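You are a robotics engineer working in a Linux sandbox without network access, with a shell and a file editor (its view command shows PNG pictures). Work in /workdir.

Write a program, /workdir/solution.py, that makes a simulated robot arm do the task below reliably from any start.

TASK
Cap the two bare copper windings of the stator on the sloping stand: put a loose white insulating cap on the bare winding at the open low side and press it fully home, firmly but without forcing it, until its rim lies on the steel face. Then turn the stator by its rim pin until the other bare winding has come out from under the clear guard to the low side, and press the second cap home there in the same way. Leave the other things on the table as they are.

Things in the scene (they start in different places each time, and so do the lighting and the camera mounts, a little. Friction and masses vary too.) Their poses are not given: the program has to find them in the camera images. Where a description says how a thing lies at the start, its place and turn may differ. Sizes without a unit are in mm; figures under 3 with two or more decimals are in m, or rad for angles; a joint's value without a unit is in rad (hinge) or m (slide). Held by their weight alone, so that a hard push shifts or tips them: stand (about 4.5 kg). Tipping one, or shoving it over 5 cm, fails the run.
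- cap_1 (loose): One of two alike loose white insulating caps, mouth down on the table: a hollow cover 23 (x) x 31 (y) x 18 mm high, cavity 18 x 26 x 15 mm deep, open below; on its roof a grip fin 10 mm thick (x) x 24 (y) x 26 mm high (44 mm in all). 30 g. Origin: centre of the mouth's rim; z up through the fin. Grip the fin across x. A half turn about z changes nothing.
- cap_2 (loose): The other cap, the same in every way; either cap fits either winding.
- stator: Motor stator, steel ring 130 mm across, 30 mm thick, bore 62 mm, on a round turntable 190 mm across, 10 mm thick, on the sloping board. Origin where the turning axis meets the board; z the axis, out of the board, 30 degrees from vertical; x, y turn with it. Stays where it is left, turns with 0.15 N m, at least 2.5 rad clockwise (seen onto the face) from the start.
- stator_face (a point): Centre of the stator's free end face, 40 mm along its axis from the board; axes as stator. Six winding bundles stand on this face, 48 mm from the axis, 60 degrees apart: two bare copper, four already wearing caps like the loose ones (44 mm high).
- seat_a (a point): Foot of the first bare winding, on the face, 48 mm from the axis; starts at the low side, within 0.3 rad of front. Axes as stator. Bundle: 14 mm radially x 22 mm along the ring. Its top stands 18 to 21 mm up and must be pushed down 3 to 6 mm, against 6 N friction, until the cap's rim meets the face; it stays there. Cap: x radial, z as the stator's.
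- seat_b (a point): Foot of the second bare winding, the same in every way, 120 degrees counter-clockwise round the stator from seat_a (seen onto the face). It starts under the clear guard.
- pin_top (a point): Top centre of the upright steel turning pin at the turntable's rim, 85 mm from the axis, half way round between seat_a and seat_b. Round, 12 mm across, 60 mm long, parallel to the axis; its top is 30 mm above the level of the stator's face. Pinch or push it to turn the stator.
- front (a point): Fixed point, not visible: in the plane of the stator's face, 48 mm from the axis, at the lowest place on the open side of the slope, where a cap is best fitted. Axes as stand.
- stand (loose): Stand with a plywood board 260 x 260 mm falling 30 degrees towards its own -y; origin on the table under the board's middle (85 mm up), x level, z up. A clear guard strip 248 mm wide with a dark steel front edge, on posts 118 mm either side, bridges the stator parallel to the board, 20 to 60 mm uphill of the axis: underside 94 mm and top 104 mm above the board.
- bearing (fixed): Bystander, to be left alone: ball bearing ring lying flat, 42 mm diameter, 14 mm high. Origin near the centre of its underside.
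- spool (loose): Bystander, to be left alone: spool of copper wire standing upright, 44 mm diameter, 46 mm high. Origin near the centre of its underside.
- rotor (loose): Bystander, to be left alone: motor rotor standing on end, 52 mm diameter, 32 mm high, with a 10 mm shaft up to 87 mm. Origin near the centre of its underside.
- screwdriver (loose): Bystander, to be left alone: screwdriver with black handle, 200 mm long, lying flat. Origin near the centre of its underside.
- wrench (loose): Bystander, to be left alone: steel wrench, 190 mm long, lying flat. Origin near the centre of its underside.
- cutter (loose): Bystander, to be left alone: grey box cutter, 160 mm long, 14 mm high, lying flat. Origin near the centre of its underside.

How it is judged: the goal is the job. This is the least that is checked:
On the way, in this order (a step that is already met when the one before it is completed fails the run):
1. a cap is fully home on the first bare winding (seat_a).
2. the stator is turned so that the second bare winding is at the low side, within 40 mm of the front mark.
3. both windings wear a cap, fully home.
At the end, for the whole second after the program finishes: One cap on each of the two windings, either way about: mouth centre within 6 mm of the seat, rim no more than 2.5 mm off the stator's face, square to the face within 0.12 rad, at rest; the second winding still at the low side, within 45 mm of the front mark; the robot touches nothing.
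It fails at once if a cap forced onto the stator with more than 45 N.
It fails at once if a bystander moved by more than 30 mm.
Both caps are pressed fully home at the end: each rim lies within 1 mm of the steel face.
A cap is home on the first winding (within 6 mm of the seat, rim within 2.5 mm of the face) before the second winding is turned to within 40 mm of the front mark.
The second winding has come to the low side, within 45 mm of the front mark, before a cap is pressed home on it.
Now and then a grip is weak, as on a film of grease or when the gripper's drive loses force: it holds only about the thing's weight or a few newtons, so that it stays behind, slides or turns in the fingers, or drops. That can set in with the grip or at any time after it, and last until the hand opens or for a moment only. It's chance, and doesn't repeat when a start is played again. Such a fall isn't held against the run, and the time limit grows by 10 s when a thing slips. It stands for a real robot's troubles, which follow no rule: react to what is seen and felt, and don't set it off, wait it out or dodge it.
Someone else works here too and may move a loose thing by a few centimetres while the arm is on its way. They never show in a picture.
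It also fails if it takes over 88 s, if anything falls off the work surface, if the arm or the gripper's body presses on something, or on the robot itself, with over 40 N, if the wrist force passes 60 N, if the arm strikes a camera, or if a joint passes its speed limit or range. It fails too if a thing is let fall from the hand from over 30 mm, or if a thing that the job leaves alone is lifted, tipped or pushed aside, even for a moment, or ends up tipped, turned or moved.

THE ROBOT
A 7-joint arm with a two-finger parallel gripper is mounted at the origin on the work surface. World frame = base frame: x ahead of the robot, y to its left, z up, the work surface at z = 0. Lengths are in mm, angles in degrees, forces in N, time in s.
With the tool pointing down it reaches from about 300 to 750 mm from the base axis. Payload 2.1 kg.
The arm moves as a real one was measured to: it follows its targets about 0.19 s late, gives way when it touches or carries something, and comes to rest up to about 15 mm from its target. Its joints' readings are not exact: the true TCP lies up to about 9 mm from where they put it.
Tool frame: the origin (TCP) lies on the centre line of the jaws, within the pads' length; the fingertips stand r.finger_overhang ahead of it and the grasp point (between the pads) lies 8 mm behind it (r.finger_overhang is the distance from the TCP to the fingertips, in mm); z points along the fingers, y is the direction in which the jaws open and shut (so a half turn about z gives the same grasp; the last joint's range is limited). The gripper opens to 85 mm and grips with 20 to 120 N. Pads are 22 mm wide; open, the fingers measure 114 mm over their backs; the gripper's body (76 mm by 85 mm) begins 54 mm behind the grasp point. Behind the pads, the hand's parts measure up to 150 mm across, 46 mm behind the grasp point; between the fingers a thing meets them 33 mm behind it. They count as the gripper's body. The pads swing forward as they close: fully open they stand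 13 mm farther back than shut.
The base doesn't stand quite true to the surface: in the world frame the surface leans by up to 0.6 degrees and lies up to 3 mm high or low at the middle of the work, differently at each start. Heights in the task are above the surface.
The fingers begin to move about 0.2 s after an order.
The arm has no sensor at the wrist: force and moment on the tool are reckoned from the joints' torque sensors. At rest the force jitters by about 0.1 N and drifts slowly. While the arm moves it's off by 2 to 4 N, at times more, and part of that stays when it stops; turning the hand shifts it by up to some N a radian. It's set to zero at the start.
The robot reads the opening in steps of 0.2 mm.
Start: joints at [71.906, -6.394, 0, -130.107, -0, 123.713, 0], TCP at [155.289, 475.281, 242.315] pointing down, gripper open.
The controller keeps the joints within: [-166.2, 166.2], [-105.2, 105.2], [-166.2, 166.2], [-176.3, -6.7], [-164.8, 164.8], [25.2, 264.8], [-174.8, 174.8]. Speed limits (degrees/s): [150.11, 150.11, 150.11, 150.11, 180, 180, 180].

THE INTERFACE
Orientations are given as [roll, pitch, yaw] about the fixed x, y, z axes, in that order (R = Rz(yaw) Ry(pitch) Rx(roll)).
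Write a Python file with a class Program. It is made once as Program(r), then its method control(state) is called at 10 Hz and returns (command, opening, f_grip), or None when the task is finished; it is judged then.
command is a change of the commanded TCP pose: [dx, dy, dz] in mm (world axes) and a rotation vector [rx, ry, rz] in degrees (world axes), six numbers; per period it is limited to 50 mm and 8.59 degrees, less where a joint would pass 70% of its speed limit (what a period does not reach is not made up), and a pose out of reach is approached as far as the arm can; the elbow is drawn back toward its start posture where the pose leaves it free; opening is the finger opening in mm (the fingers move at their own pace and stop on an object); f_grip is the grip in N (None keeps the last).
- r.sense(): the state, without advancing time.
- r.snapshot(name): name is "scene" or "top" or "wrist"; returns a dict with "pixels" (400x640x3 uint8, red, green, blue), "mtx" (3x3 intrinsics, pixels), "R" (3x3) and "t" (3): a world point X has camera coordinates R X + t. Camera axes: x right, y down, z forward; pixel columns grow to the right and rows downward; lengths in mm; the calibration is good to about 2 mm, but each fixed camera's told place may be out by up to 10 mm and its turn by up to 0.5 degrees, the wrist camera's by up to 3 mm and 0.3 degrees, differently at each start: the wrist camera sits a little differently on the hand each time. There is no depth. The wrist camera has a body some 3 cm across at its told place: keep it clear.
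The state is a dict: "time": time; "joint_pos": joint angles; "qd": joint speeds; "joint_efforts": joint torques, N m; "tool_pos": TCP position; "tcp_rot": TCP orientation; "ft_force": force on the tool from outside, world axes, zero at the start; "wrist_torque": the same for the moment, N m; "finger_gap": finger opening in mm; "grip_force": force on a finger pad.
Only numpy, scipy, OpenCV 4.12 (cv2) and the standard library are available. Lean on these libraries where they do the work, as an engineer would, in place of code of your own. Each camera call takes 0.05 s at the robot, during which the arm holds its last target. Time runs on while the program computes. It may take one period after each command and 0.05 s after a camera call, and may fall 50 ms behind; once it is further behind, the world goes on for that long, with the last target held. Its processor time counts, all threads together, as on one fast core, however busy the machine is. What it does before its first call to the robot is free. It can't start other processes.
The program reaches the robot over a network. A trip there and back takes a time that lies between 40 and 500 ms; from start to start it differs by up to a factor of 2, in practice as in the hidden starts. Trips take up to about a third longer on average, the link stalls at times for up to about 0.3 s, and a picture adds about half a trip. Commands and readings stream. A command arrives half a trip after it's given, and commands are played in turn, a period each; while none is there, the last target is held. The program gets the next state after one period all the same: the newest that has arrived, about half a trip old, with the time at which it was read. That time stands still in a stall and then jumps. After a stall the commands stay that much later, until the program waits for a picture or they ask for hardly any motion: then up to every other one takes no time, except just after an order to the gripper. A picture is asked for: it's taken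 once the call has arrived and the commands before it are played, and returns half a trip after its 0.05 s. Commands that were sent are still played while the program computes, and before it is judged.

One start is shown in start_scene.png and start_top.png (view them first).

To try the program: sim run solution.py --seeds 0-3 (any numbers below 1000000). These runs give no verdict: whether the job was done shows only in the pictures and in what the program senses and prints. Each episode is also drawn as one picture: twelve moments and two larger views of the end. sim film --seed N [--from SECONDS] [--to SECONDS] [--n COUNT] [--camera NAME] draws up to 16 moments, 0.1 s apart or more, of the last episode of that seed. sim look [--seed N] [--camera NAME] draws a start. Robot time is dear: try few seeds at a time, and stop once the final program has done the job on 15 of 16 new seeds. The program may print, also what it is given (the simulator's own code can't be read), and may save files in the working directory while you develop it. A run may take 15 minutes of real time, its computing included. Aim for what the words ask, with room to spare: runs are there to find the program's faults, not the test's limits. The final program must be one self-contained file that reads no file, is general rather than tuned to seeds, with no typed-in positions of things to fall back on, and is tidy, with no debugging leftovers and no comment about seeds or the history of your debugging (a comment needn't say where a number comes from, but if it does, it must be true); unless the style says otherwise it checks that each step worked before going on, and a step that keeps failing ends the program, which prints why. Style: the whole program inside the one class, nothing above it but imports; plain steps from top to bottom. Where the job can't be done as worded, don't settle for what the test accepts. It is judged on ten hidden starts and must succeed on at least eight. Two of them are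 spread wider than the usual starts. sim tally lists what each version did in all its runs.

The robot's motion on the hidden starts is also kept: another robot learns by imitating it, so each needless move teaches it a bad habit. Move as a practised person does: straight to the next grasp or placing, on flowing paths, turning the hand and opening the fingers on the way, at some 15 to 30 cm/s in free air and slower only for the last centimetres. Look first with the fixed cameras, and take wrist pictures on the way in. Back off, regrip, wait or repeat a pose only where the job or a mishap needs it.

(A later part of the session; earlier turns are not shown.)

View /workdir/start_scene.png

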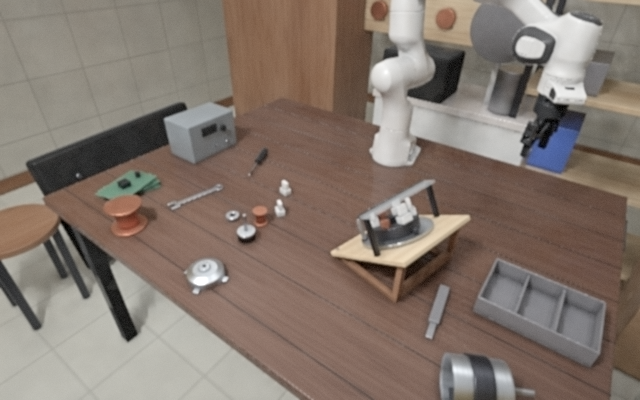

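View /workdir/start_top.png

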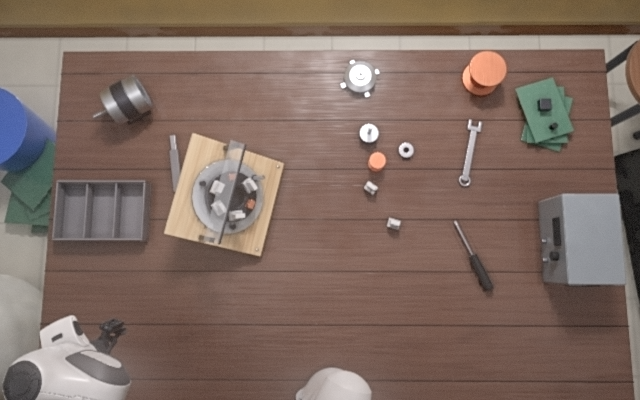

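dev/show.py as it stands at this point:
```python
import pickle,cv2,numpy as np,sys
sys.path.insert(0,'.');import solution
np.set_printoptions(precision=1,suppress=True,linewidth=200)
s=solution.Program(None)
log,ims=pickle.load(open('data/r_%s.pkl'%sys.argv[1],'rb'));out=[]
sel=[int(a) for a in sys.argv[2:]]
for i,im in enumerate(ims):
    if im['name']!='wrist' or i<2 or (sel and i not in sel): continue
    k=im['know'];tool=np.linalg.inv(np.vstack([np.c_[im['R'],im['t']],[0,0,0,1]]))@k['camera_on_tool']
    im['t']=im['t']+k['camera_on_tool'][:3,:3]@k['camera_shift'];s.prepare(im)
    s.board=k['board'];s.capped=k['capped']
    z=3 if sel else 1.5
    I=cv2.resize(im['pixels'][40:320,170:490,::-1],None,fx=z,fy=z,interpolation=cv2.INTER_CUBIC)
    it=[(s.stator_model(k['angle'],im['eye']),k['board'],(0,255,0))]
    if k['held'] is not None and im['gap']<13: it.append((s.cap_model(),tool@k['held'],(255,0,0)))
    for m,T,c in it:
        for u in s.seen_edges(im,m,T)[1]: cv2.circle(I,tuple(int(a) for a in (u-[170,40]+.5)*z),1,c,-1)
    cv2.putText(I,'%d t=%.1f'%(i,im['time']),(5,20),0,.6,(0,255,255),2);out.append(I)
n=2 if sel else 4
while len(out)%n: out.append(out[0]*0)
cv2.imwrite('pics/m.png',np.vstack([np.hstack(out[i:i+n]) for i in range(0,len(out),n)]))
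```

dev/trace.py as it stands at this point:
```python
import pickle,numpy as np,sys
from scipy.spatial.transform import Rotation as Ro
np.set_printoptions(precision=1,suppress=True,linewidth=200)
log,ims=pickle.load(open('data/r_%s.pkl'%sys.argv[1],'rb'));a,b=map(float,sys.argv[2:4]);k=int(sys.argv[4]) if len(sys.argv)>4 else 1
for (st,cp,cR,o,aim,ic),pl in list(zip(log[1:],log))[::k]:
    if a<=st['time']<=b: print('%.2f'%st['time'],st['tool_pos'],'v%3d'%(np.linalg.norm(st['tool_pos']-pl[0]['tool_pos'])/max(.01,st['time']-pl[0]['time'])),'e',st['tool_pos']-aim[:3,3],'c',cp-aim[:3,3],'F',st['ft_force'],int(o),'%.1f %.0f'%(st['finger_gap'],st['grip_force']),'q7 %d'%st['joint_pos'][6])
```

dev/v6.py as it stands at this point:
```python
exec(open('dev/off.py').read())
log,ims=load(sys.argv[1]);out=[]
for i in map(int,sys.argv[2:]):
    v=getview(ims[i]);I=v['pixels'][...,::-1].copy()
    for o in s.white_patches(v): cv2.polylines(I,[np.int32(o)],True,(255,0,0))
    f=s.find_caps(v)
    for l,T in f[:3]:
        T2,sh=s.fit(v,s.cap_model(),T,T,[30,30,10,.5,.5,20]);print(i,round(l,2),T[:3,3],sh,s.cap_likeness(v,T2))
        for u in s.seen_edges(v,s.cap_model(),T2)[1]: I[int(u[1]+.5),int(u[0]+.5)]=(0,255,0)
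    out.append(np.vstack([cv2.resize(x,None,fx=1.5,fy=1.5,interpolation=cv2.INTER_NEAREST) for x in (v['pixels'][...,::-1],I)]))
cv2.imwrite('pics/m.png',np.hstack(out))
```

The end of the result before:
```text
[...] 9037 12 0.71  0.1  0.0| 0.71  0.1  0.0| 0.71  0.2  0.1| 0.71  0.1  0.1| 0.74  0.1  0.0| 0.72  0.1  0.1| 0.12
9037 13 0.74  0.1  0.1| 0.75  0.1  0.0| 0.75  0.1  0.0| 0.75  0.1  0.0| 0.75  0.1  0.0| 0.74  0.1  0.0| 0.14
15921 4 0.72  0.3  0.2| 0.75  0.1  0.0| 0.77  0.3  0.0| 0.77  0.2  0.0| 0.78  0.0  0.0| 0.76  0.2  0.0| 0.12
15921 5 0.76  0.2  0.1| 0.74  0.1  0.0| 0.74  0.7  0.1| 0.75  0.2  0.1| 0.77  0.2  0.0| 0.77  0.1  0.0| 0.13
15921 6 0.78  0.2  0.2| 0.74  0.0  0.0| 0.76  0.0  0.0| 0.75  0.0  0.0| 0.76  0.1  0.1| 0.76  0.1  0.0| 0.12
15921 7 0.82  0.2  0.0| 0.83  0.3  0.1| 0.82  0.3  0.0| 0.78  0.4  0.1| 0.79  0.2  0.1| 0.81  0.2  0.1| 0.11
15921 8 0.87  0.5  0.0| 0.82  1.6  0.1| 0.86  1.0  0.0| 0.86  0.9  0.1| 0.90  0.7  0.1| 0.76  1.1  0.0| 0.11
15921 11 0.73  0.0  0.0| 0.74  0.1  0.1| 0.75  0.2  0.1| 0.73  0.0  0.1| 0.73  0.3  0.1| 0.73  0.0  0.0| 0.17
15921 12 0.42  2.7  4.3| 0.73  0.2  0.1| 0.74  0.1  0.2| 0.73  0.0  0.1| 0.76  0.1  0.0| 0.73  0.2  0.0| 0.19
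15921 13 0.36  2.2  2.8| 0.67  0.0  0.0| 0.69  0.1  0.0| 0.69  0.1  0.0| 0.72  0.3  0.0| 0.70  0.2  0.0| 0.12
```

```bash
cd /workdir; sim run dev/run.py --seeds 100-105 2>&1 | cut -c1-250 | grep -v -e calib -e drawn
```

```text
seed 100: ran (30.17 s, 0.23 s of it while the program computed)
  peaks (forces smoothed over 0.04 s; joint_speed as a share of its limit): {'wrist_N': 20.19, 'joint_speed': 0.44}
  printed:
    cap 3.4 0.95 0.74 [502.6 -79.7   0.8]
    cap 4.0 0.95 0.92 [502.8 -78.2  -3.8]
    held 0.66 [-1.9 -0.2 32.7] [-0.2  1.2  0.  -0.2  0.  -0. ]
    stator 6.9 0.71 [ 6.3  6.6 -5.6 -0.6  0.6  0.1] -79.1 2.9
    held 0.84 [-1.7 -0.1 32.7] [ 0.   0.2  0.  -0.3  0.  -0. ]
    stator 7.6 0.83 [-0.1  0.4 -0.9 -0.1 -0.   0.2] -79.1 -0.1
    cross [-1.7  0.5 19.9 -0.3] F>9mm 0.0
    press 10.1 end [ 0.4 -0.7 -1.4] F 18.6 push 15.7
    stator 11.3 0.78 [-0.2 -0.6  2.7  0.2 -0.2 -0.1] -79.1 0.0
    home? [ 2.  -0.1 -1. ] 0.79
    stator 13.4 0.7 [ 0.6 -1.1 -5.4 -0.4  0.3  0.4] -78.9 0.2
    stator 18.8 0.65 [ 0.1  3.4  6.6  0.3 -0.1 -0.1] -208.6 2.7
    cap 20.4 0.96 0.63 [ 424.1 -162.    -0.6]
    cap 21.0 0.98 0.89 [ 425.  -159.1   -1.6]
    held 0.84 [-1.7 -0.2 33.2] [-0.2 -0.3 -0.  -0.2 -0.  -0. ]
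    stator 24.4 0.72 [ 0.1 -1.1 -3.7 -0.1 -0.  -0.1] -208.9 -0.3
    held 0.81 [-1.7 -0.2 33.3] [-0.  -0.  -0.1 -0.1 -0.  -0. ]
    stator 25.0 0.7 [-0.5 -0.4 -0.4  0.1 -0.1 -0.1] -209.1 -0.2
    cross [ 0.7 -1.1 17.9 -0.7] F>9mm 0.2
    press 27.5 end [ 0.8 -0.6  0.8] F 19.8 push 15.7
    stator 28.7 0.75 [-0.2 -0.4  2.6  0.1 -0.1  0. ] -208.6 0.5
    home? [2.1 0.5 0.1] 0.7
    Both caps are home.
    tag 84262
seed 101: ran (31.93 s, 0.3 s of it while the program computed)
  peaks (forces smoothed over 0.04 s; joint_speed as a share of its limit): {'wrist_N': 20.42, 'joint_speed': 0.53}
  printed:
    cap 3.6 0.87 0.92 [458.2 -25.4  -3.5]
    cap 4.2 0.87 0.84 [457.6 -24.9  -4.2]
    held 0.89 [-2.  -0.  34.5] [-0.  -1.2 -0.1  0.6 -0.   0. ]
    stator 8.4 0.83 [ 0.8 -6.5 -8.5 -1.  -0.5  0.1] -99.0 -1.0
    held 0.91 [-1.7 -0.  34.6] [-0.   0.2 -0.1  0.5 -0.   0.1]
    stator 9.1 0.8 [-0.1  0.4  0.2 -0.2 -0.1 -0.1] -99.0 0.0
    cross [-1.9 -1.  19.8  0.6] F>9mm 0.8
    press 11.4 end [ 0.6 -0.6  0.2] F 19.8 push 15.7
    stator 12.6 0.77 [-0.   0.7  0.6  0.  -0.1  0. ] -98.7 0.2
    home? [ 2.1 -0.   1.8] 0.92
    stator 15.0 0.86 [ 1.5 -0.8 -1.9  0.2  0.2 -0.1] -98.7 0.0
    stator 20.0 0.76 [-1.7  1.6  2.8 -0.5  0.   0.1] -208.4 0.8
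    cap 21.8 0.83 0.87 [ 518.8 -207.    -4.7]
    cap 22.5 0.79 0.84 [ 518.4 -205.6   -3.8]
    held 0.95 [-3.   0.  34.5] [ 0.  -1.1 -0.2  0.8 -0.  -0. ]
    stator 25.9 0.76 [ 0.9 -1.7 -1.7  0.5 -0.1 -0.1] -208.7 -0.3
    held 0.92 [-2.8 -0.  34.5] [-0.   0.2  0.   0.4  0.   0. ]
    stator 26.5 0.71 [-0.1  0.6  0.8  0.4 -0.2 -0.2] -208.8 -0.1
    cross [ 0.5  0.1 19.1 -0.9] F>9mm 0.6
    press 28.9 end [-0.3 -1.7 -2.5] F 17.1 push 16.4
    stator 30.4 0.76 [-0.3  0.3 -0.1 -0.6 -0.1  0.1] -208.6 0.2
    home? [ 2.2 -1.1  0.9] 0.84
    Both caps are home.
    tag 92924
seed 102: ran (40.88 s, 0.51 s of it while the program computed)
  peaks (forces smoothed over 0.04 s; joint_speed as a share of its limit): {'wrist_N': 20.28, 'joint_speed': 0.46}; upsets: ['cap_1 was moved 26 mm at 3.4 s']
  printed:
    cap 3.6 0.92 0.84 [ 591.7 -114.6   -2.5]
    cap 4.3 0.94 0.93 [ 591.3 -113.    -3.9]
    held 0.85 [-0.9 -0.1 34.2] [-0.1  1.2 -0.1 -0.2 -0.   0. ]
    stator 7.6 0.81 [-10.7 -14.8  -7.1  -0.2   0.1  -0. ] -87.9 2.1
    held 0.71 [-0.8 -0.  34.2] [ 0.1  0.1 -0.  -0.  -0.   0. ]
    stator 8.2 0.76 [-0.2  0.9  0.4  0.1 -0.1  0. ] -87.8 0.1
    cross [ 0.7 -0.3 17.6 -1.1] F>9mm -0.4
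    press 10.9 end [0.3 0.4 1.1] F 19.3 push 15.7
    stator 12.1 0.79 [-0.3  0.1  1.  -0.1 -0.   0.1] -87.4 0.4
    home? [2.1 0.5 0.2] 0.83
    stator 14.3 0.78 [ 0.3 -2.3 -2.7 -0.5  0.2 -0. ] -87.3 0.1
    stator 19.3 0.69 [ 0.1  3.8  4.2  0.3 -0.  -0.1] -209.0 1.9
    cap 21.3 0.85 0.86 [ 566.3 -207.2   -7.3]
    cap 22.0 0.79 0.86 [ 565.8 -205.    -5.9]
    held 0.76 [-2.6  0.  36.7] [ 0.  -0.8 -0.1  0.1 -0.   0. ]
    stator 25.8 0.75 [ 0.1 -2.3 -2.3  0.4 -0.1  0. ] -209.7 -0.6
    held 0.85 [-3.8  0.1 42.6] [ 0.1 -1.2 -5.9 -7.5  0.   0. ]
    stator 26.4 0.77 [-0.2  0.5  0.7 -0.1 -0.1 -0. ] -209.4 0.2
    held 0.73 [28.8  0.1 51.1] [ 0.  33.5 -4.3 32.7 -0.  -0. ]
    stator 27.2 0.76 [-0.   0.1  0.1 -0.1  0.   0.1] -209.6 -0.1
    held 0.72 [22.4  0.1 49.5] [-0.  -5.1  4.2 -1.5 -0.  -0. ]
    stator 29.2 0.74 [-0.4 -0.8 -1.9  0.   0.2  0. ] -209.5 0.1
    cross [ 1.7 -1.3 18.2 -0.9] F>9mm 0.8
    press 31.6 end [ 3.  -3.  -2.5] F 18.3 push 15.0
    stator 32.9 0.67 [-0.2  0.   0.7 -0.1 -0.   0.2] -209.2 0.3
    home? [4.2 0.6 0.6] 0.38
    At 32.9 s the cap is not home.
    stator 33.6 0.8 [ 0.3 -1.3 -0.7 -0.1  0.1 -0.2] -209.3 -0.1
    home? [ 3.7 -1.9 -1.2] 0.42
    cap 33.6 0.58 0.65 [ 446.4 -132.4  -13.4]
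    cap 35.2 0.7 0.29 [ 453.4 -125.5  -11.1]
    cap 35.2 0.52 0.34 [ 447.7 -116.6   -9. ]
    cap 35.8 0.67 0.39 [ 453.  -125.3  -13.2]
    cap 35.8 0.51 0.4 [ 446.7 -115.8   -2.6]
    At 35.8 s no cap stands where one was expected.
    cap 36.6 0.71 0.33 [ 454.5 -127.2  -11.4]
    cap 36.6 0.28 0.0 [ 505.5 -250.2   -6.9]
    cap 36.6 0.21 0.28 [373.8  96.1 -13.7]
    cap 37.9 0.71 0.46 [ 447.4 -129.4   -2. ]
    cap 37.9 0.65 0.36 [ 533.8 -232.8   -6.5]
    cap 37.9 0.67 0.44 [ 711.3 -199.2    3.6]
    cap 37.9 0.44 0.37 [ 537.7 -169.7   -4.5]
    cap 37.9 0.42 0.53 [ 581.6 -368.7   -7.2]
    cap 39.3 0.57 0.38 [ 450.  -125.5   -3.8]
    cap 39.3 0.48 0.47 [599.5 149.2  -8.1]
    cap 39.3 0.28 0.0 [ 590.2 -547.9   -7.3]
    cap 39.3 0.1 0.43 [661.  271.2 -11.2]
    cap 39.3 -0.19 0.62 [616.8 197.9 -12.4]
    Stopped: the lost cap is not standing anywhere in sight
    tag 5749
seed 103: ran (32.66 s, 0.25 s of it while the program computed)
  peaks (forces smoothed over 0.04 s; joint_speed as a share of its limit): {'wrist_N': 20.15, 'joint_speed': 0.52}; upsets: ['cap_1 was moved 18 mm at 21.2 s']
  printed:
    cap 3.2 0.97 0.92 [470.2  17.7  -3.4]
    cap 3.9 0.97 0.83 [469.1  18.   -4.4]
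    held 0.92 [-1.3 -0.2 31.9] [-0.2 -0.6 -0.  -0.1  0.   0. ]
    stator 7.1 0.74 [  3.2 -22.9 -10.2  -0.7  -0.3  -0.3] -83.0 -1.0
    held 0.93 [-1.2 -0.3 32. ] [-0.1  0.1 -0.1  0.  -0.  -0. ]
    stator 7.8 0.78 [-0.4  0.2  0.9 -0.1 -0.2 -0. ] -82.7 0.3
    cross [-1.  -0.3 19.3 -0.5] F>9mm -0.5
    press 10.4 end [ 0.5 -0.2 -0.3] F 18.9 push 15.7
    stator 11.6 0.76 [ 0.1  0.6  0.3  0.  -0.2 -0. ] -82.6 0.1
    home? [ 2.1 -0.   0.6] 0.8
    stator 13.7 0.72 [ 0.5 -0.4 -2.  -0.3  0.4 -0.1] -82.3 0.3
    stator 19.3 0.8 [-1.2  1.5  3.4 -0.  -0.3  0.1] -208.7 -0.8
    cap 21.8 0.97 0.92 [ 537.9 -402.9   -5.9]
    cap 22.6 0.95 0.87 [ 536.8 -401.1   -4.8]
    held 0.91 [ 0.5 -0.2 33.8] [-0.2  0.5  0.1 -0.6 -0.  -0. ]
    stator 26.8 0.77 [ 1.2 -1.6 -2.4  0.3  0.  -0.1] -209.2 -0.5
    held 0.91 [ 0.3 -0.2 33.8] [-0.  -0.1 -0.  -0.3 -0.   0. ]
    stator 27.4 0.77 [-0.4  0.4  0.9 -0.  -0.1  0. ] -208.9 0.2
    cross [ 0.2 -0.7 18.8  0.7] F>9mm 1.0
    press 30.0 end [-0.1 -1.9 -0.5] F 18.2 push 16.4
    stator 31.2 0.76 [-0.2  0.2  0.5 -0.  -0.2 -0.1] -208.8 0.1
    home? [ 2.1 -0.6 -1.7] 0.86
    Both caps are home.
    tag 41475
seed 104: ran (29.2 s, 0.38 s of it while the program computed)
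  peaks (forces smoothed over 0.04 s; joint_speed as a share of its limit): {'wrist_N': 18.75, 'joint_speed': 0.44}
  printed:
    cap 2.9 0.93 0.77 [532.9  11.9  -1.7]
    cap 3.6 0.96 0.91 [532.2  12.1  -2.3]
    held 0.73 [-1.3 -0.1 33.3] [-0.1  1.  -0.1  0.1  0.   0. ]
    stator 6.5 0.8 [ 14.9 -13.3  -6.   -0.2   0.1  -0.2] -96.5 1.5
    held 0.7 [-1.2 -0.1 33.4] [-0.   0.1 -0.2  0.2  0.  -0. ]
    stator 7.1 0.79 [-0.2  0.5  0.2 -0.1 -0.   0.1] -96.5 0.0
    cross [-0.1  0.1 19.6  0.8] F>9mm 1.0
    press 9.5 end [ 0.4  0.1 -0.2] F 19.5 push 15.0
    stator 10.6 0.74 [-0.1  0.3  0.7 -0.1 -0.1  0. ] -96.3 0.2
    home? [2.  1.5 0.3] 0.79
    stator 12.9 0.83 [ 0.3 -2.  -3.1 -0.3  0.3  0.1] -96.5 -0.2
    stator 18.0 0.79 [-0.6  2.9  5.   0.3 -0.  -0.3] -206.7 2.4
    cap 19.5 0.89 0.86 [663.8 -95.4  -1.4]
    cap 20.2 0.92 0.92 [663.8 -95.1  -3.3]
    held 0.77 [-2.  -0.  35.1] [-0.  -0.3 -0.1  0.1  0.  -0. ]
    stator 23.3 0.7 [ 0.6 -1.6 -3.   0.3 -0.2  0.1] -207.1 -0.5
    held 0.78 [-1.9 -0.  35.3] [ 0.   0.1 -0.2  0.2 -0.  -0. ]
    stator 24.0 0.61 [-0.3  0.2  1.9  0.5 -0.3 -0.2] -207.1 0.0
    cross [ 1.4 -0.5 18.6 -0.6] F>9mm 1.6
    press 26.6 end [ 0.7 -0.2 -0.9] F 17.7 push 16.4
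    stator 27.7 0.72 [-0.2  0.5 -0.7 -0.7  0.2  0.3] -206.7 0.4
    home? [2.2 1.  0.4] 0.83
    Both caps are home.
    tag 16869
seed 105: ran (35.88 s, 0.11 s of it while the program computed)
  peaks (forces smoothed over 0.04 s; joint_speed as a share of its limit): {'wrist_N': 17.49, 'joint_speed': 0.52}; upsets: ['cap_1 was moved 29 mm at 3.1 s']
  printed:
    cap 3.7 0.9 0.72 [540.  -70.5  -0.6]
    cap 4.4 0.91 0.93 [539.2 -69.8  -1.2]
    At 5.6 s the fingers closed to 19 mm instead of 10.
    cap 6.3 0.93 0.86 [544.1 -68.7  -1. ]
    cap 7.0 0.91 0.86 [544.2 -68.9   2.8]
    cap 7.6 0.91 0.91 [544.5 -69.2  -2.2]
    held 0.89 [-2.8  0.1 33.9] [ 0.1 -1.3  0.1 -0.1  0.  -0. ]
    stator 11.1 0.85 [ -9.2 -21.3  -5.1  -0.7   0.3   0.9] -95.9 -1.9
    held 0.79 [-2.8  0.1 33.8] [ 0.   0.   0.1 -0.   0.  -0. ]
    stator 12.0 0.76 [-0.7  0.3 -0.1 -0.  -0.   0.1] -96.2 -0.3
    cross [ 1.8  0.  18.3  1.3] F>9mm 4.0
    press 14.5 end [ 0.9 -1.1 -2.3] F 17.3 push 15.7
    stator 15.6 0.77 [-0.2 -0.2  1.7 -0.  -0.1  0.1] -95.7 0.4
    home? [ 2.  -0.4 -0.5] 0.81
    stator 17.8 0.83 [ 1.1 -1.9 -3.   0.4 -0.1 -0. ] -95.8 -0.1
    stator 23.4 0.72 [-1.5  2.8  4.4 -0.4  0.2 -0.3] -209.1 2.2
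    cap 25.8 0.85 0.81 [ 624.6 -272.7    1.1]
    cap 26.5 0.78 0.84 [ 622.9 -270.7    2.1]
    held 0.7 [-0.6  0.  35.3] [ 0.   1.2  0.  -0.1  0.   0. ]
    stator 30.4 0.76 [ 0.7 -1.  -3.2  0.1 -0.1  0.2] -209.2 -0.1
    held 0.85 [-0.5  0.1 35.2] [ 0.   0.1  0.   0.   0.  -0. ]
    stator 30.9 0.77 [-0.2  0.2  0.7  0.1 -0.   0.1] -209.1 0.1
    cross [ 0.8  0.8 20.5 -0.6] F>9mm -0.5
    press 33.3 end [0.6 0.1 1.1] F 14.8 push 12.5
    stator 34.4 0.74 [-0.1 -0.5  1.5 -0.1 -0.1 -0. ] -209.3 -0.2
    home? [ 2.1  1.7 -0.3] 0.76
    Both caps are home.
    tag 55953
6 run
```

```bash
cd /workdir; cp data/r_*.pkl keep/ -n; python3 dev/show.py 5749 11 12 13 14 15 16; python3 dev/trace.py 55953 4.4 6.2; python3 dev/trace.py 5749 22.5 27.5 2
```

View /workdir/pics/m.png

```text
4.60 [537.4 -69.9  74.2] v 91 e [-2.1  0.1 12.3] c [ 4.3  0.4 -2.9] F [ 1.2 -4.1 -0.1] 26 26.1 0 q7 53
4.70 [537.9 -70.4  70.2] v 41 e [-1.5 -0.5 15.3] c [ 3.6  0.8 -2.9] F [ 0.3 -4.6  0.7] 26 26.1 0 q7 53
4.80 [538.5 -70.3  67. ] v 32 e [-0.8 -0.5 19.1] c [ 3.7  0.8 -2.9] F [ 1.1 -4.8  1.5] 26 26.1 0 q7 53
4.89 [539.  -70.   63.1] v 43 e [-0.2 -0.2 22.2] c [ 3.7  0.8 -2.9] F [ 1.2 -4.8  0.1] 26 26.1 0 q7 53
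5.00 [539.4 -69.6  56.6] v 59 e [ 0.2  0.2 21. ] c [ 3.6  0.3 -2.8] F [ 0.9 -4.2  0.9] 26 26.1 0 q7 53
5.10 [539.3 -69.5  49.5] v 71 e [ 0.1  0.3 16.2] c [ 3.9  0.1 -2.6] F [ 0.7 -4.2  0.3] 26 26.1 0 q7 53
5.20 [538.9 -69.6  42. ] v 74 e [-0.4  0.2  8.7] c [ 3.3  0.1 -0.8] F [ 0.8 -5.6  1.7] 26 26.1 0 q7 53
5.30 [538.3 -69.8  35.5] v 65 e [-1.   0.   2.2] c [3.8 0.3 0.3] F [ 0.4 -4.8  1. ] 0 26.1 0 q7 53
5.40 [537.9 -69.6  31.3] v 42 e [-1.4  0.2 -2. ] c [4.3 0.5 2.7] F [ 0.2 -5.1  0.9] 0 26.1 0 q7 53
5.50 [538.  -69.   30.3] v 11 e [-1.2  0.8 -2.9] c [4.6 0.6 4.7] F [ 0.3 -4.9  1.2] 0 26.1 0 q7 53
5.60 [538.6 -68.7  30.5] v  6 e [-0.7  1.1 -6.6] c [2.5 0.8 6. ] F [-1.8 -4.5  4.7] 26 19.5 47 q7 53
5.70 [539.7 -68.7  31.3] v 13 e [  0.5   1.1 -14.9] c [ 0.3 -0.1  6.7] F [ 0.8 -2.7 11.2] 26 15.3 16 q7 53
5.80 [542.4 -68.6  33.2] v 33 e [  3.1   1.2 -25.4] c [-0.7 -0.3  6.9] F [ 0.6 -4.1 -0.6] 26 8.9 55 q7 53
5.90 [542.9 -69.1  34.7] v 16 e [  3.6   0.8 -34.2] c [-1.5 -1.6  7.1] F [ 0.4 -4.8 -0.6] 26 16.1 0 q7 53
6.00 [542.3 -70.   39.4] v 48 e [  3.1  -0.2 -36.9] c [-1.9 -1.5  7. ] F [ 0.1 -5.2 -2.7] 26 25.9 0 q7 53
6.10 [542.1 -70.8  48.9] v 94 e [  2.9  -0.9 -32.2] c [-2.1 -0.3  6.9] F [ 0.9 -4.6 -1. ] 26 26.1 0 q7 54
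6.20 [542.3 -71.2  61. ] v120 e [  3.1  -1.4 -22.3] c [-2.4  0.9  6.8] F [ 1.1 -4.8 -1.1] 26 26.1 0 q7 54
22.65 [ 562.5 -204.7   51.8] v 69 e [-3.4  0.4 23.2] c [ 5.6 -0.9 -0.6] F [0.8 1.9 0.1] 26 26.1 0 q7 39
22.85 [ 562.5 -203.    35.6] v 80 e [-3.3  2.   7. ] c [ 4.7 -1.3  0.9] F [ 0.3  0.6 -0.6] 26 26.1 0 q7 39
23.05 [ 562.7 -203.5   27.1] v 26 e [-3.1  1.6 -1.5] c [ 5.  -1.7  2.4] F [0.3 0.6 0.7] 26 26.1 0 q7 39
23.25 [ 566.5 -204.7   28.8] v 25 e [0.6 0.3 0.2] c [ 3.3 -1.1  4.4] F [ 0.8  0.1 -0.3] 0 26.1 0 q7 39
23.45 [ 568.7 -205.4   30.4] v  9 e [ 2.9 -0.4  1.8] c [-0.7  0.2  4.1] F [ 0.2 -0.3  0.1] 0 24.6 0 q7 39
23.65 [ 569.1 -205.1   30.7] v  3 e [ 3.2 -0.1 -4. ] c [-3.   0.2  5.6] F [ 0.   0.2 -0.9] 0 8.9 53 q7 39
23.85 [ 568.9 -205.4   30.6] v  2 e [  3.1  -0.4 -31.1] c [-4.1  0.6  6.2] F [0.4 0.1 0.2] 0 8.9 53 q7 39
24.05 [ 568.4 -205.2   34.2] v 33 e [  2.5  -0.2 -63. ] c [-4.3  1.3  6.2] F [ 1.3  0.7 -1.9] 0 8.9 53 q7 39
24.25 [ 569.7 -205.3   59.3] v157 e [  6.6  -9.4 -63.3] c [-3.8  1.   5.4] F [ 0.1  1.5 -1.1] 0 8.9 53 q7 34
24.45 [ 569.4 -206.7   98. ] v193 e [ 16.5 -44.5 -45.1] c [-3.4  0.9  4.7] F [ 0.7 -0.6  0.7] 0 8.9 53 q7 21
24.65 [ 565.6 -199.4  125.7] v136 e [ 25.4 -79.5 -35.1] c [-4.8  1.8  5.9] F [ 1.2 -1.5 -1.1] 0 8.9 53 q7 5
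24.85 [ 557.1 -162.9  142.5] v233 e [ 30.9 -89.1 -34.3] c [-4.5  2.8  5.9] F [ 0.8 -1.2  0.4] 0 8.9 53 q7 -4
25.05 [ 546.  -114.9  160.7] v263 e [ 33.6 -88.2 -29.6] c [-3.9  4.6  5.9] F [ 0.5 -0.6 -1. ] 0 8.9 53 q7 -10
25.25 [532.1 -67.2 177.9] v266 e [ 30.9 -81.3 -20.1] c [-4.2  4.5  5.7] F [ 1.4 -0.2 -0.1] 0 8.9 53 q7 -15
25.45 [517.9 -17.8 191.5] v260 e [ 24.  -63.2  -6.1] c [-3.2  3.4  4.3] F [ 1.   0.3 -1.4] 0 8.9 53 q7 -18
25.65 [505.   22.3 198.3] v195 e [ 13.1 -41.8  12.2] c [-1.4  0.8  0.8] F [ 1.  -0.2 -0.7] 0 8.9 53 q7 -21
26.07 [488.3  64.8 187.1] v 97 e [-4.9 -5.8 19.6] c [ 1.  -1.5 -3.5] F [ 0.1  0.8 -1.1] 0 8.9 53 q7 -25
26.27 [488.5  65.4 181.3] v 40 e [ -5.6 -10.3  24.2] c [ 2.4  0.  -4.2] F [-0.3 -0.5  0.2] 0 8.9 53 q7 -26
26.67 [490.8  75.  150.5] v 81 e [ -0.2   3.1 -14.9] c [ 0.9 -2.5  1.8] F [0.8 1.4 0. ] 0 8.9 53 q7 -27
26.87 [492.   73.6 151.5] v 27 e [  2.6   2.4 -16.1] c [ 0.6 -2.7  5.9] F [ 0.   2.  -0.9] 0 8.9 53 q7 -27
27.07 [497.3  67.9 161.9] v 66 e [ 8.1 -6.  -1.3] c [-1.5 -1.4  6.3] F [ 1.4  0.4 -0.9] 0 8.9 53 q7 -29
27.41 [490.7  73.5 166. ] v 37 e [ 2.9  3.6 -4.7] c [-0.7  0.4  7.1] F [ 0.3  1.3 -0.6] 0 8.9 53 q7 -32
```

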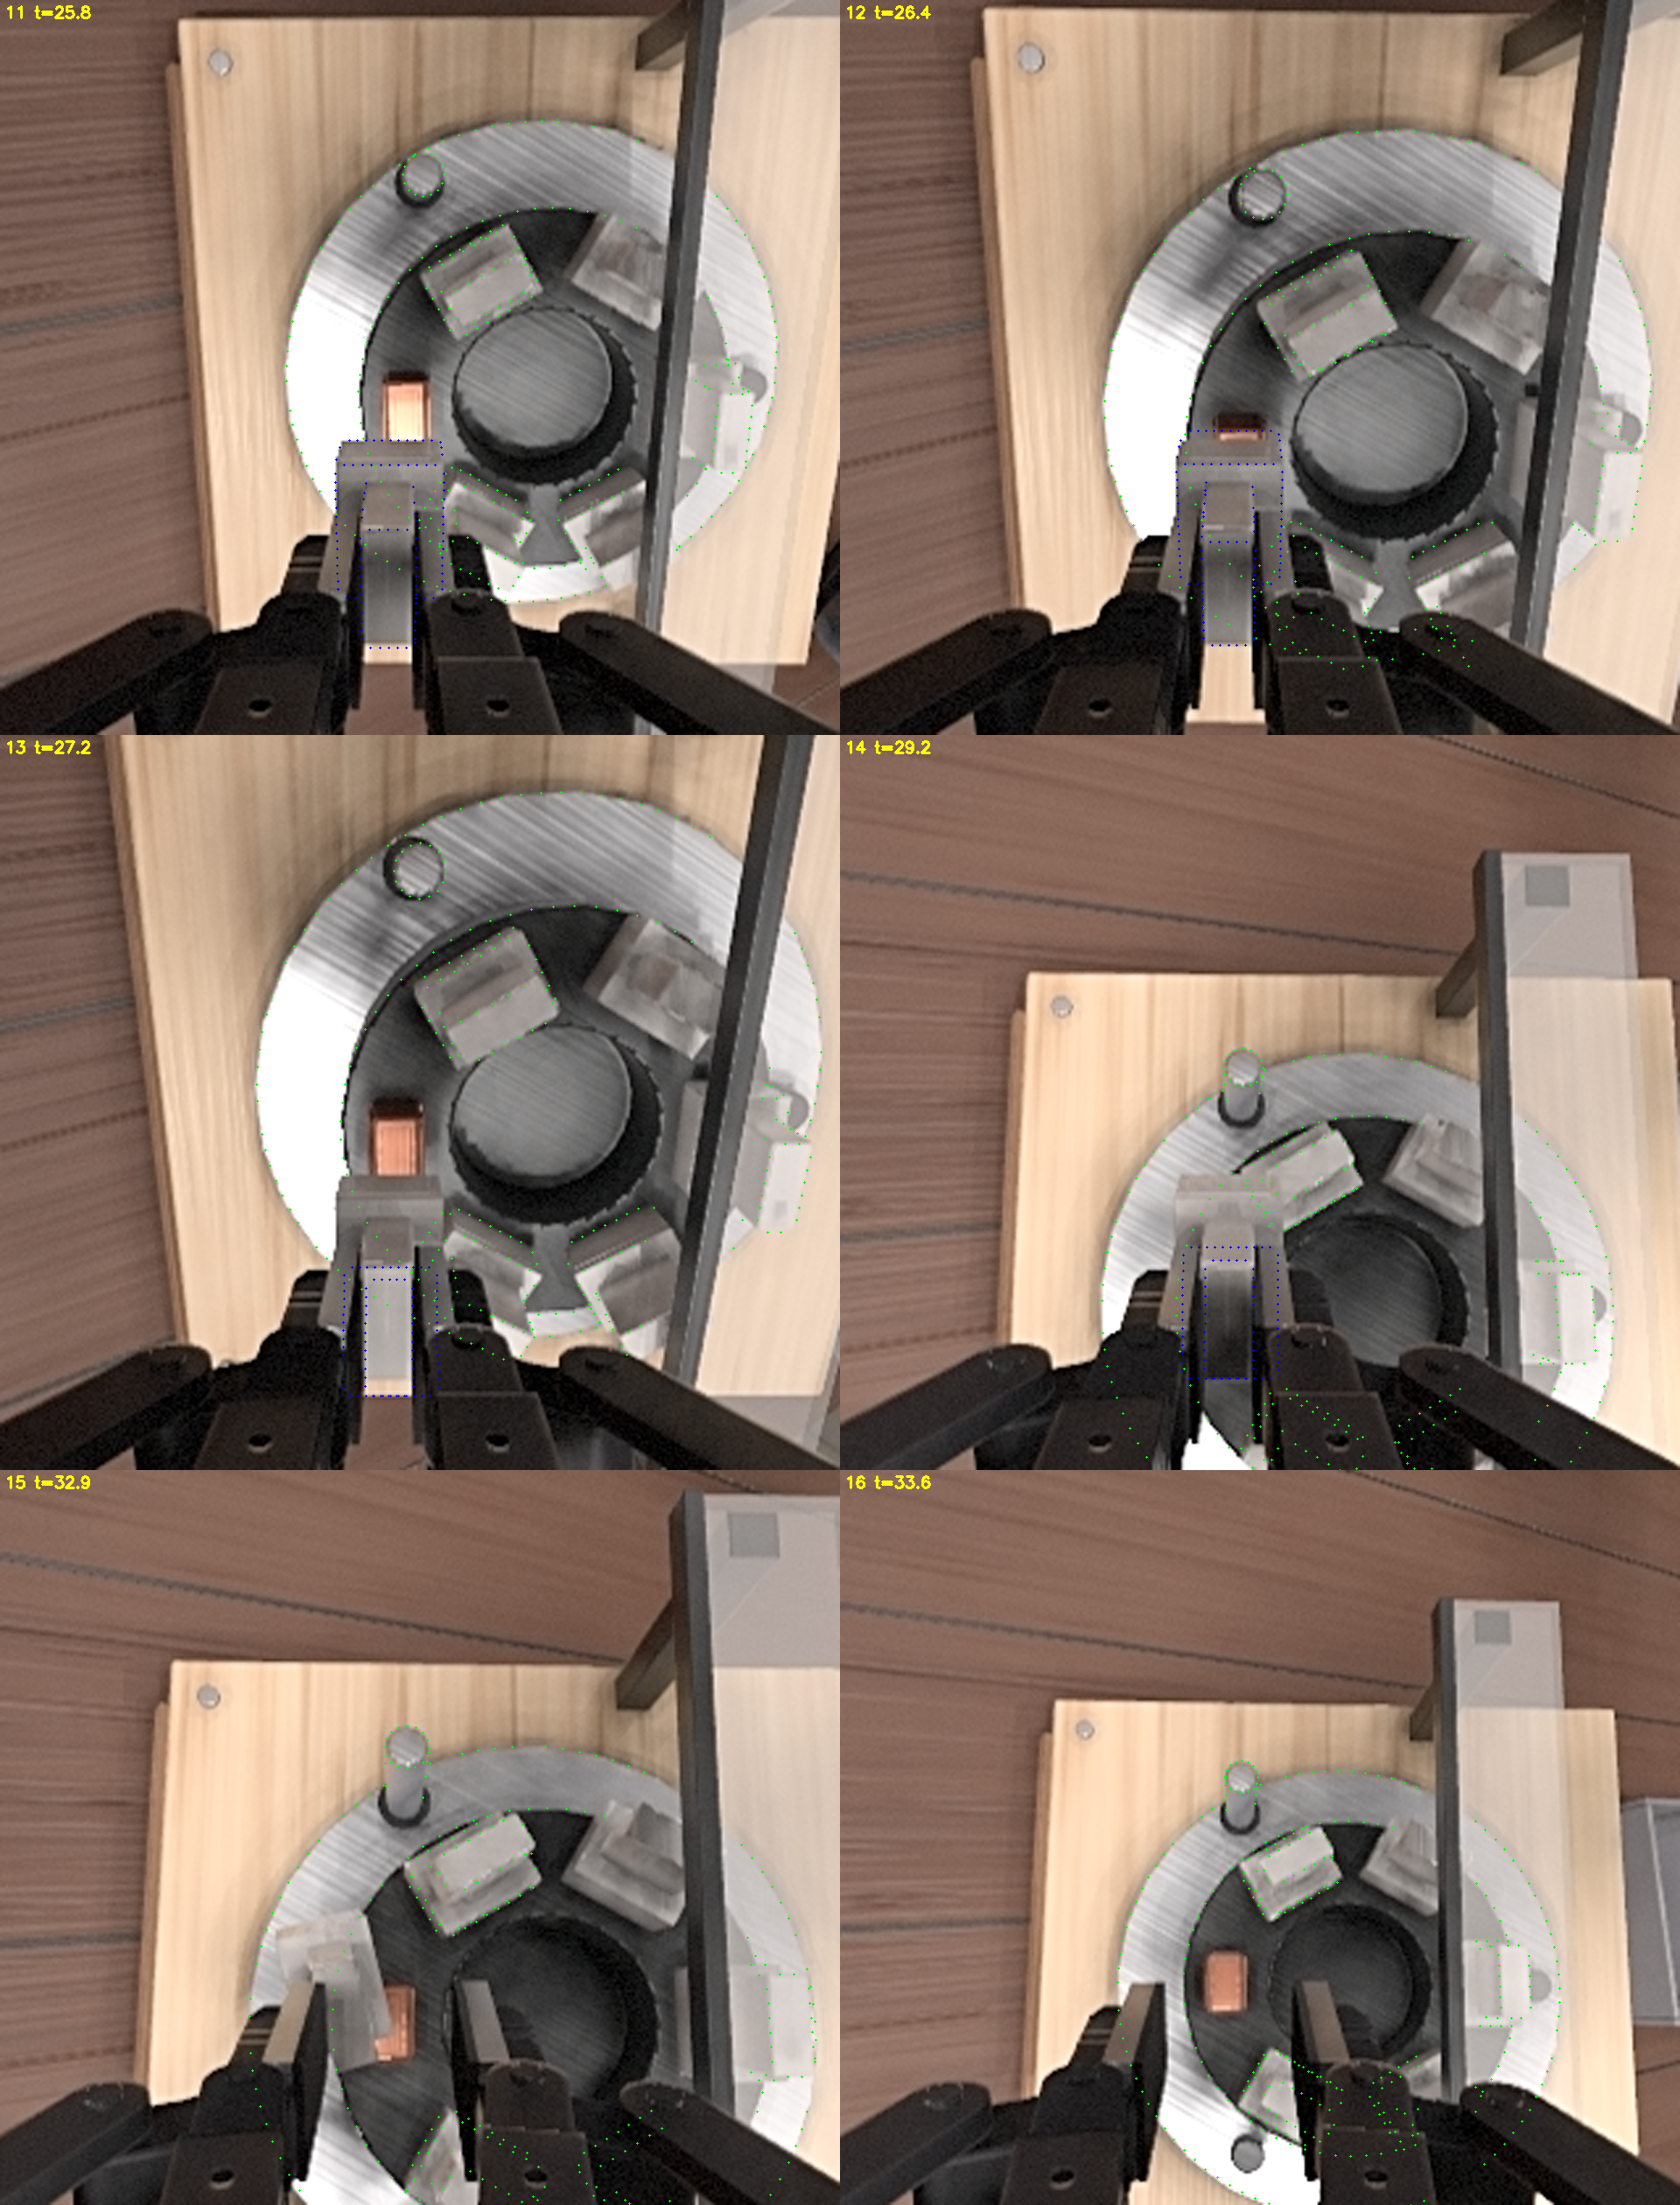

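```bash
cd /workdir; ls keep; cat > dev/tv7.py <<'E'
exec(open('dev/off.py').read())
from scipy.signal import find_peaks
import os
S=[]
for f in sorted(glob.glob('keep/r_*.pkl')):
  log,ims=pickle.load(open(f,'rb'));first=None
  for i,im in enumerate(ims):
    if i<2 or im['name']!='wrist': continue
    if im['gap']>13: first=None;continue
    if first is None: first=im['know']['held']
    if abs(first[2,3]-34)>4: continue
    v=getview(im);S.append((f,i,v,first))
out=[]
for f,i,v,H in S:
    T=v['tool']@H;sg=np.sign((H[:3,1])[0])
    uv=s.project(v,s.apply(T,[[0,-15.5,0],[0,-15.5,18],[0,-12,18],[0,-12,44],[0,12,44]]))
    u=int(round(uv[:,0].mean()));p=v['smooth'][:,u-5:u+6].mean(1);g=np.linalg.norm(np.gradient(p,axis=0),axis=1)
    pk=find_peaks(g,height=1.5)[0];pk=pk[(pk>205)&(pk<320)];sub=pk+(g[pk+1]-g[pk-1])/2/(2*g[pk]-g[pk-1]-g[pk+1])
    k=np.abs(sub[None]-uv[:,1:]).argmin(1)
    print(f[7:-4],i,sub[k]-uv[:,1],g[pk[k]].round(),len(pk))
pickle.dump([(f,i,{k:v[k] for k in v if k!='grain'},H) for f,i,v,H in S],open('/tmp/held.pkl','wb'))
E
python3 dev/tv7.py
```

```text
r_15921.pkl
r_16869.pkl
r_34131.pkl
r_34131b.pkl
r_41475.pkl
r_4203.pkl
r_42854.pkl
r_42854b.pkl
r_49329.pkl
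r_55953.pkl
r_5749.pkl
r_84262.pkl
r_9037.pkl
r_92924.pkl
15921 4 [-0.3  0.3  0.1 -0.  -2.8] [128.  26.  19.  24.  59.] 18
15921 5 [-0.4  0.3  0.2  0.  -2.8] [105.  24.  18.  24.  43.] 16
15921 11 [0.  0.9 0.7 0.1 0.8] [123.  14.   9.  15.   5.] 19
15921 12 [0.2 1.  0.6 0.6 0.6] [87. 14. 11. 21.  4.] 18
16869 4 [-0.  -1.3  1.4  0.3 -0.3] [39.  4. 10.  6. 45.] 23
16869 5 [ 0.2  2.5  1.3  0.2 -0.3] [45.  7.  7.  3. 42.] 16
16869 11 [ 0.1  2.3  0.9 -0.1 -0.6] [46.  3. 21. 11. 23.] 18
16869 12 [ 0.3  0.4  0.9 -0.  -0.7] [26.  2. 18.  8. 67.] 19
34131 4 [-0.7  0.  -0.4 -0.8  3.8] [16. 36.  6. 46.  5.] 26
34131 5 [ 0.2 -0.  -0.4 -0.8 -0.7] [ 9. 31.  4. 47.  3.] 17
34131 6 [-0.3  0.1 -0.2 -0.8 -1.3] [25. 29. 18. 42.  8.] 21
34131 7 [-0.5 -0.1 -0.3 -0.8 -4.2] [33. 43.  7. 41. 23.] 20
34131 8 [-0.4  0.1 -0.4 -0.8 -1.2] [26. 34. 22. 41.  9.] 22
34131 9 [-0.5 -0.1 -0.4 -0.8 -4.4] [35. 42.  7. 40. 20.] 18
34131 10 [-0.4  0.1 -0.5 -0.8  1.7] [25. 32. 21. 40.  2.] 21
34131 11 [-0.5 -0.1 -0.3 -0.8 -4.3] [35. 42.  6. 39. 19.] 20
34131 12 [-0.4  0.1 -0.5 -0.8 -1.4] [25. 32. 20. 40. 10.] 20
34131b 4 [-0.8 -0.1  0.4  0.5 -2.7] [19. 34.  7. 52. 71.] 18
34131b 5 [ 0.1 -0.1  0.3  0.5  0.5] [ 9. 36.  5. 49.  4.] 20
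41475 4 [-0.2  0.1  0.7 -0.  -1.5] [107.  26.  21.  24.  78.] 17
41475 5 [ 0.   0.2  0.6 -0.  -1.7] [65. 25. 21. 24. 31.] 16
41475 11 [-0.2  0.1  0.7  0.1 -1.7] [95. 28. 26. 29. 57.] 16
41475 12 [-0.2  0.1  0.8  0.1 -1.7] [94. 26. 27. 30. 52.] 16
4203 4 [ 0.2  0.   0.4  0.9 -2.4] [56. 21. 16. 26. 27.] 18
4203 5 [ 0.3 -0.   0.1  1.1 -2.5] [24. 24. 12. 24. 20.] 17
4203 11 [ 0.   0.   0.9 -0.3 -3. ] [69. 23. 10. 53. 30.] 18
4203 12 [ 0.   3.1  0.4 -0.3 -3.3] [67. 25.  7. 54. 29.] 15
42854 4 [ 0.1  0.   0.3 -0.2 -1.9] [32. 17.  7. 27. 78.] 13
42854 5 [-0.2 -0.1  0.  -0.2 -1.9] [12.  8.  3. 28. 45.] 13
42854 6 [-0.5  0.   0.1  0.6 -1.9] [ 8.  9.  3. 38. 55.] 16
42854 7 [ 0.3  0.   0.5  1.3 -2.2] [ 2.  7.  5. 44. 23.] 14
42854 8 [ 0.2  0.1  0.1  1.2 -1.8] [37. 31. 12. 46. 70.] 16
42854 9 [-0.1  0.   0.2  0.6 -1.9] [10. 11.  4. 27. 44.] 13
42854 10 [0.2 0.3 0.5 0.7 1.1] [ 8.  9.  7. 18. 24.] 13
42854b 4 [-0.  -0.1 -0.   0.5 -1.8] [26. 18.  8. 37. 70.] 9
42854b 5 [ 0.2  0.  -0.   0.5 -1.8] [15. 10.  6. 40. 36.] 13
49329 4 [ 0.1  0.6  1.1 -1.6  1.2] [79. 11.  9. 10.  4.] 16
49329 5 [ 0.1  0.5  0.9 -1.2  1.2] [54. 16. 13.  7.  2.] 18
49329 11 [ 0.1 -0.1  0.6 -0.6 -1.4] [35. 17. 17. 15. 25.] 14
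49329 12 [ 0.1  0.1  0.6 -0.6 -1.7] [19. 28. 21. 19. 49.] 19
55953 7 [ 0.1 -0.2 -2.9  0.2  0.2] [62. 15.  3. 10. 73.] 22
55953 8 [ 0.4 -0.2 -2.7 -1.2 -1. ] [22.  7.  3.  6. 36.] 19
55953 14 [ 0.5 -0.2 -1.6  0.3 -1.3] [40. 13.  2. 28. 21.] 22
55953 15 [ 0.5 -0.1 -1.6  0.4 -1.5] [ 8. 11.  2. 28. 40.] 16
5749 4 [-0.   0.   1.   0.3 -0.4] [20. 22. 10. 24. 42.] 20
5749 5 [ 0.2 -0.3 -0.5  0.2 -1.4] [59.  6.  4. 21. 17.] 18
5749 11 [-0.   0.2  0.2  0.1 -1.3] [54.  9. 17. 14. 56.] 19
5749 12 [-0.2  0.1  0.2 -0.1 -1.3] [32. 15. 19. 11. 53.] 19
5749 13 [-0.2  0.1  0.3  1.1 -1. ] [58. 14. 19. 37. 20.] 16
5749 14 [-0.2  1.2  3.1 -1.4 -1.7] [21. 10.  5. 15. 32.] 21
84262 4 [ 0.1  0.7  1.6 -0.2 -0.6] [75. 15.  9.  4. 17.] 15
84262 5 [0.4 0.9 1.6 2.1 0.8] [20. 13.  9. 15. 52.] 15
84262 11 [ 0.   0.2  0.4  0.2 -1.6] [75. 13. 14. 24. 52.] 17
84262 12 [ 0.1  0.6  0.4  0.2 -1.5] [35. 10. 13. 24. 45.] 16
9037 4 [ 0.3 -0.7  0.9 -0.3  0.1] [71.  8.  6.  9. 63.] 15
9037 5 [ 0.3  1.7  0.9 -0.4 -0.6] [68.  5.  5.  9. 32.] 17
9037 11 [ 0.   1.1  1.6 -0.2 -0.4] [96. 14.  8.  6. 92.] 17
9037 12 [ 0.1  1.   1.6 -0.3 -1. ] [83. 15.  9.  5. 38.] 14
92924 4 [ 0.1  0.1  1.1 -0.6 -0.6] [91. 14. 24. 26. 27.] 18
92924 5 [ 0.7 -0.1  1.  -0.6 -1.7] [44. 10. 22. 24.  7.] 18
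92924 11 [ 0.6 -0.3  1.1 -0.3 -0.3] [51. 13. 16. 24. 21.] 17
92924 12 [ 0.6 -0.5  1.2 -0.3  0.6] [42. 11. 15. 22.  6.] 16
```

```bash
cd /workdir; cat > dev/tv8.py <<'E'
exec(open('dev/off.py').read())
from scipy.ndimage import maximum_filter1d
import time
S=pickle.load(open('/tmp/held.pkl','rb'))
E=np.array([[0,-15.5,0],[0,-15.5,18],[0,-11.6,18],[0,-12,44],[0,11.3,44]])
def score(v,H,dx,dz,ti):
    P=s.apply(H,E);dx,dz,ti=[a.ravel()[:,None] for a in np.meshgrid(dx,dz,np.radians(ti))]
    x=P[:,0]*np.cos(ti)+P[:,2]*np.sin(ti)+dx;z=-P[:,0]*np.sin(ti)+P[:,2]*np.cos(ti)+dz
    uv=s.project(v,s.apply(v['tool'],np.stack([x,0*x+P[:,1],z],-1)))
    u=int(round(uv[...,0].mean()));p=v['smooth'][:,u-5:u+6].mean(1);g=np.linalg.norm(np.gradient(p,axis=0),axis=1)
    e=np.log1p(np.minimum(g,50)/4)
    sc=np.interp(uv[...,1],np.arange(400),e)@np.array([1.3,1,.5,1,1]);k=sc.argmax();return sc[k],dx[k,0],dz[k,0],np.degrees(ti[k,0])
for name,pert in (('none',(0,0,0)),('z5',(0,-5,0)),('z12',(0,-12,0)),('t8',(0,-3,8)),('t-15',(0,-3,-15)),('x6',(6,0,0))):
  R=[]
  for f,i,v,H in S:
    H=s.pose([pert[0],0,pert[1]],y=pert[2])@H
    a=score(v,H,np.arange(-2.5,2.6,.25),[-1,0,1],[0]);b=score(v,H,np.arange(-2.5,2.6,.25),np.arange(-7,20,.5),[0]);c=score(v,H,np.arange(-8,8,.5),np.arange(-7,20,1),np.arange(-30,31,2))
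    R.append([a[0],b[0]-a[0],c[0]-b[0],a[1],b[1],b[2]+pert[1]])
  R=np.array(R);print(name);print(np.percentile(R,[0,5,25,50,75,95,100],axis=0).T)
E
python3 dev/tv8.py
```

```text
none
[[ 5.4  6.7  7.8  8.7  9.4 10.3 11.1]
 [ 0.   0.   0.   0.1  0.2  0.7  1.5]
 [-0.3 -0.2  0.   0.1  0.8  2.3  3. ]
 [-0.5 -0.2  0.   0.2  0.5  0.8  0.8]
 [-1.2 -1.   0.   0.4  1.   2.   2.5]
 [-4.  -2.9 -0.4  0.5  3.   5.   7. ]]
z5
[[ 4.6  5.6  6.7  7.3  8.3  9.1 10.4]
 [ 0.   0.1  0.7  1.5  2.1  2.5  3.1]
 [-0.3 -0.1  0.   0.1  0.8  2.3  2.8]
 [-2.5 -2.2 -2.  -1.8 -1.5 -1.2 -1.2]
 [-2.5 -1.   0.   0.4  1.   2.   2.5]
 [-8.  -3.  -0.4  0.5  3.   5.   7. ]]
z12
[[ 2.6  2.8  4.   4.5  5.2  6.3  6.8]
 [ 2.   2.3  3.1  4.1  5.1  6.9  7. ]
 [-0.3 -0.1  0.   0.5  0.8  2.4  3.1]
 [-2.5 -2.5 -2.5  0.1  2.   2.5  2.5]
 [-2.5 -1.   0.   0.4  1.   2.   2.5]
 [-8.  -3.  -0.4  0.5  3.   5.   7. ]]
t8
[[  3.8   4.1   4.9   5.7   6.3   8.1   8.7]
 [  0.    0.    0.1   0.4   1.1   2.2   3.2]
 [  1.    1.4   2.5   2.9   3.6   4.4   5.4]
 [ -2.5  -2.5  -0.4   1.2   1.8   2.2   2.5]
 [ -2.5  -2.5  -1.2   1.2   2.5   2.5   2.5]
 [-10.  -10.   -3.    0.    7.6  15.5  16.5]]
t-15
[[  3.4   3.8   4.7   5.6   6.4   7.1   7.7]
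 [  0.    0.    0.4   0.9   1.4   2.1   3.8]
 [  0.4   1.    2.    2.7   3.5   4.3   5.1]
 [ -2.5  -2.5  -2.2  -1.2   0.5   2.5   2.5]
 [ -2.5  -2.5  -2.    0.8   2.2   2.5   2.5]
 [-10.   -9.3   1.5   3.8   5.5  12.9  15. ]]
x6
[[ 2.4  2.9  3.7  4.3  5.5  6.4  7.5]
 [ 0.   0.2  2.   2.6  3.3  4.2  4.8]
 [ 0.5  0.9  1.5  2.2  2.6  3.3  3.6]
 [-2.5 -2.2 -1.4  0.5  1.2  2.5  2.5]
 [-2.5 -2.5 -2.5 -2.5 -2.5  1.   2.5]
 [-2.5  2.2  6.6  8.   8.5 11.5 17.5]]
```

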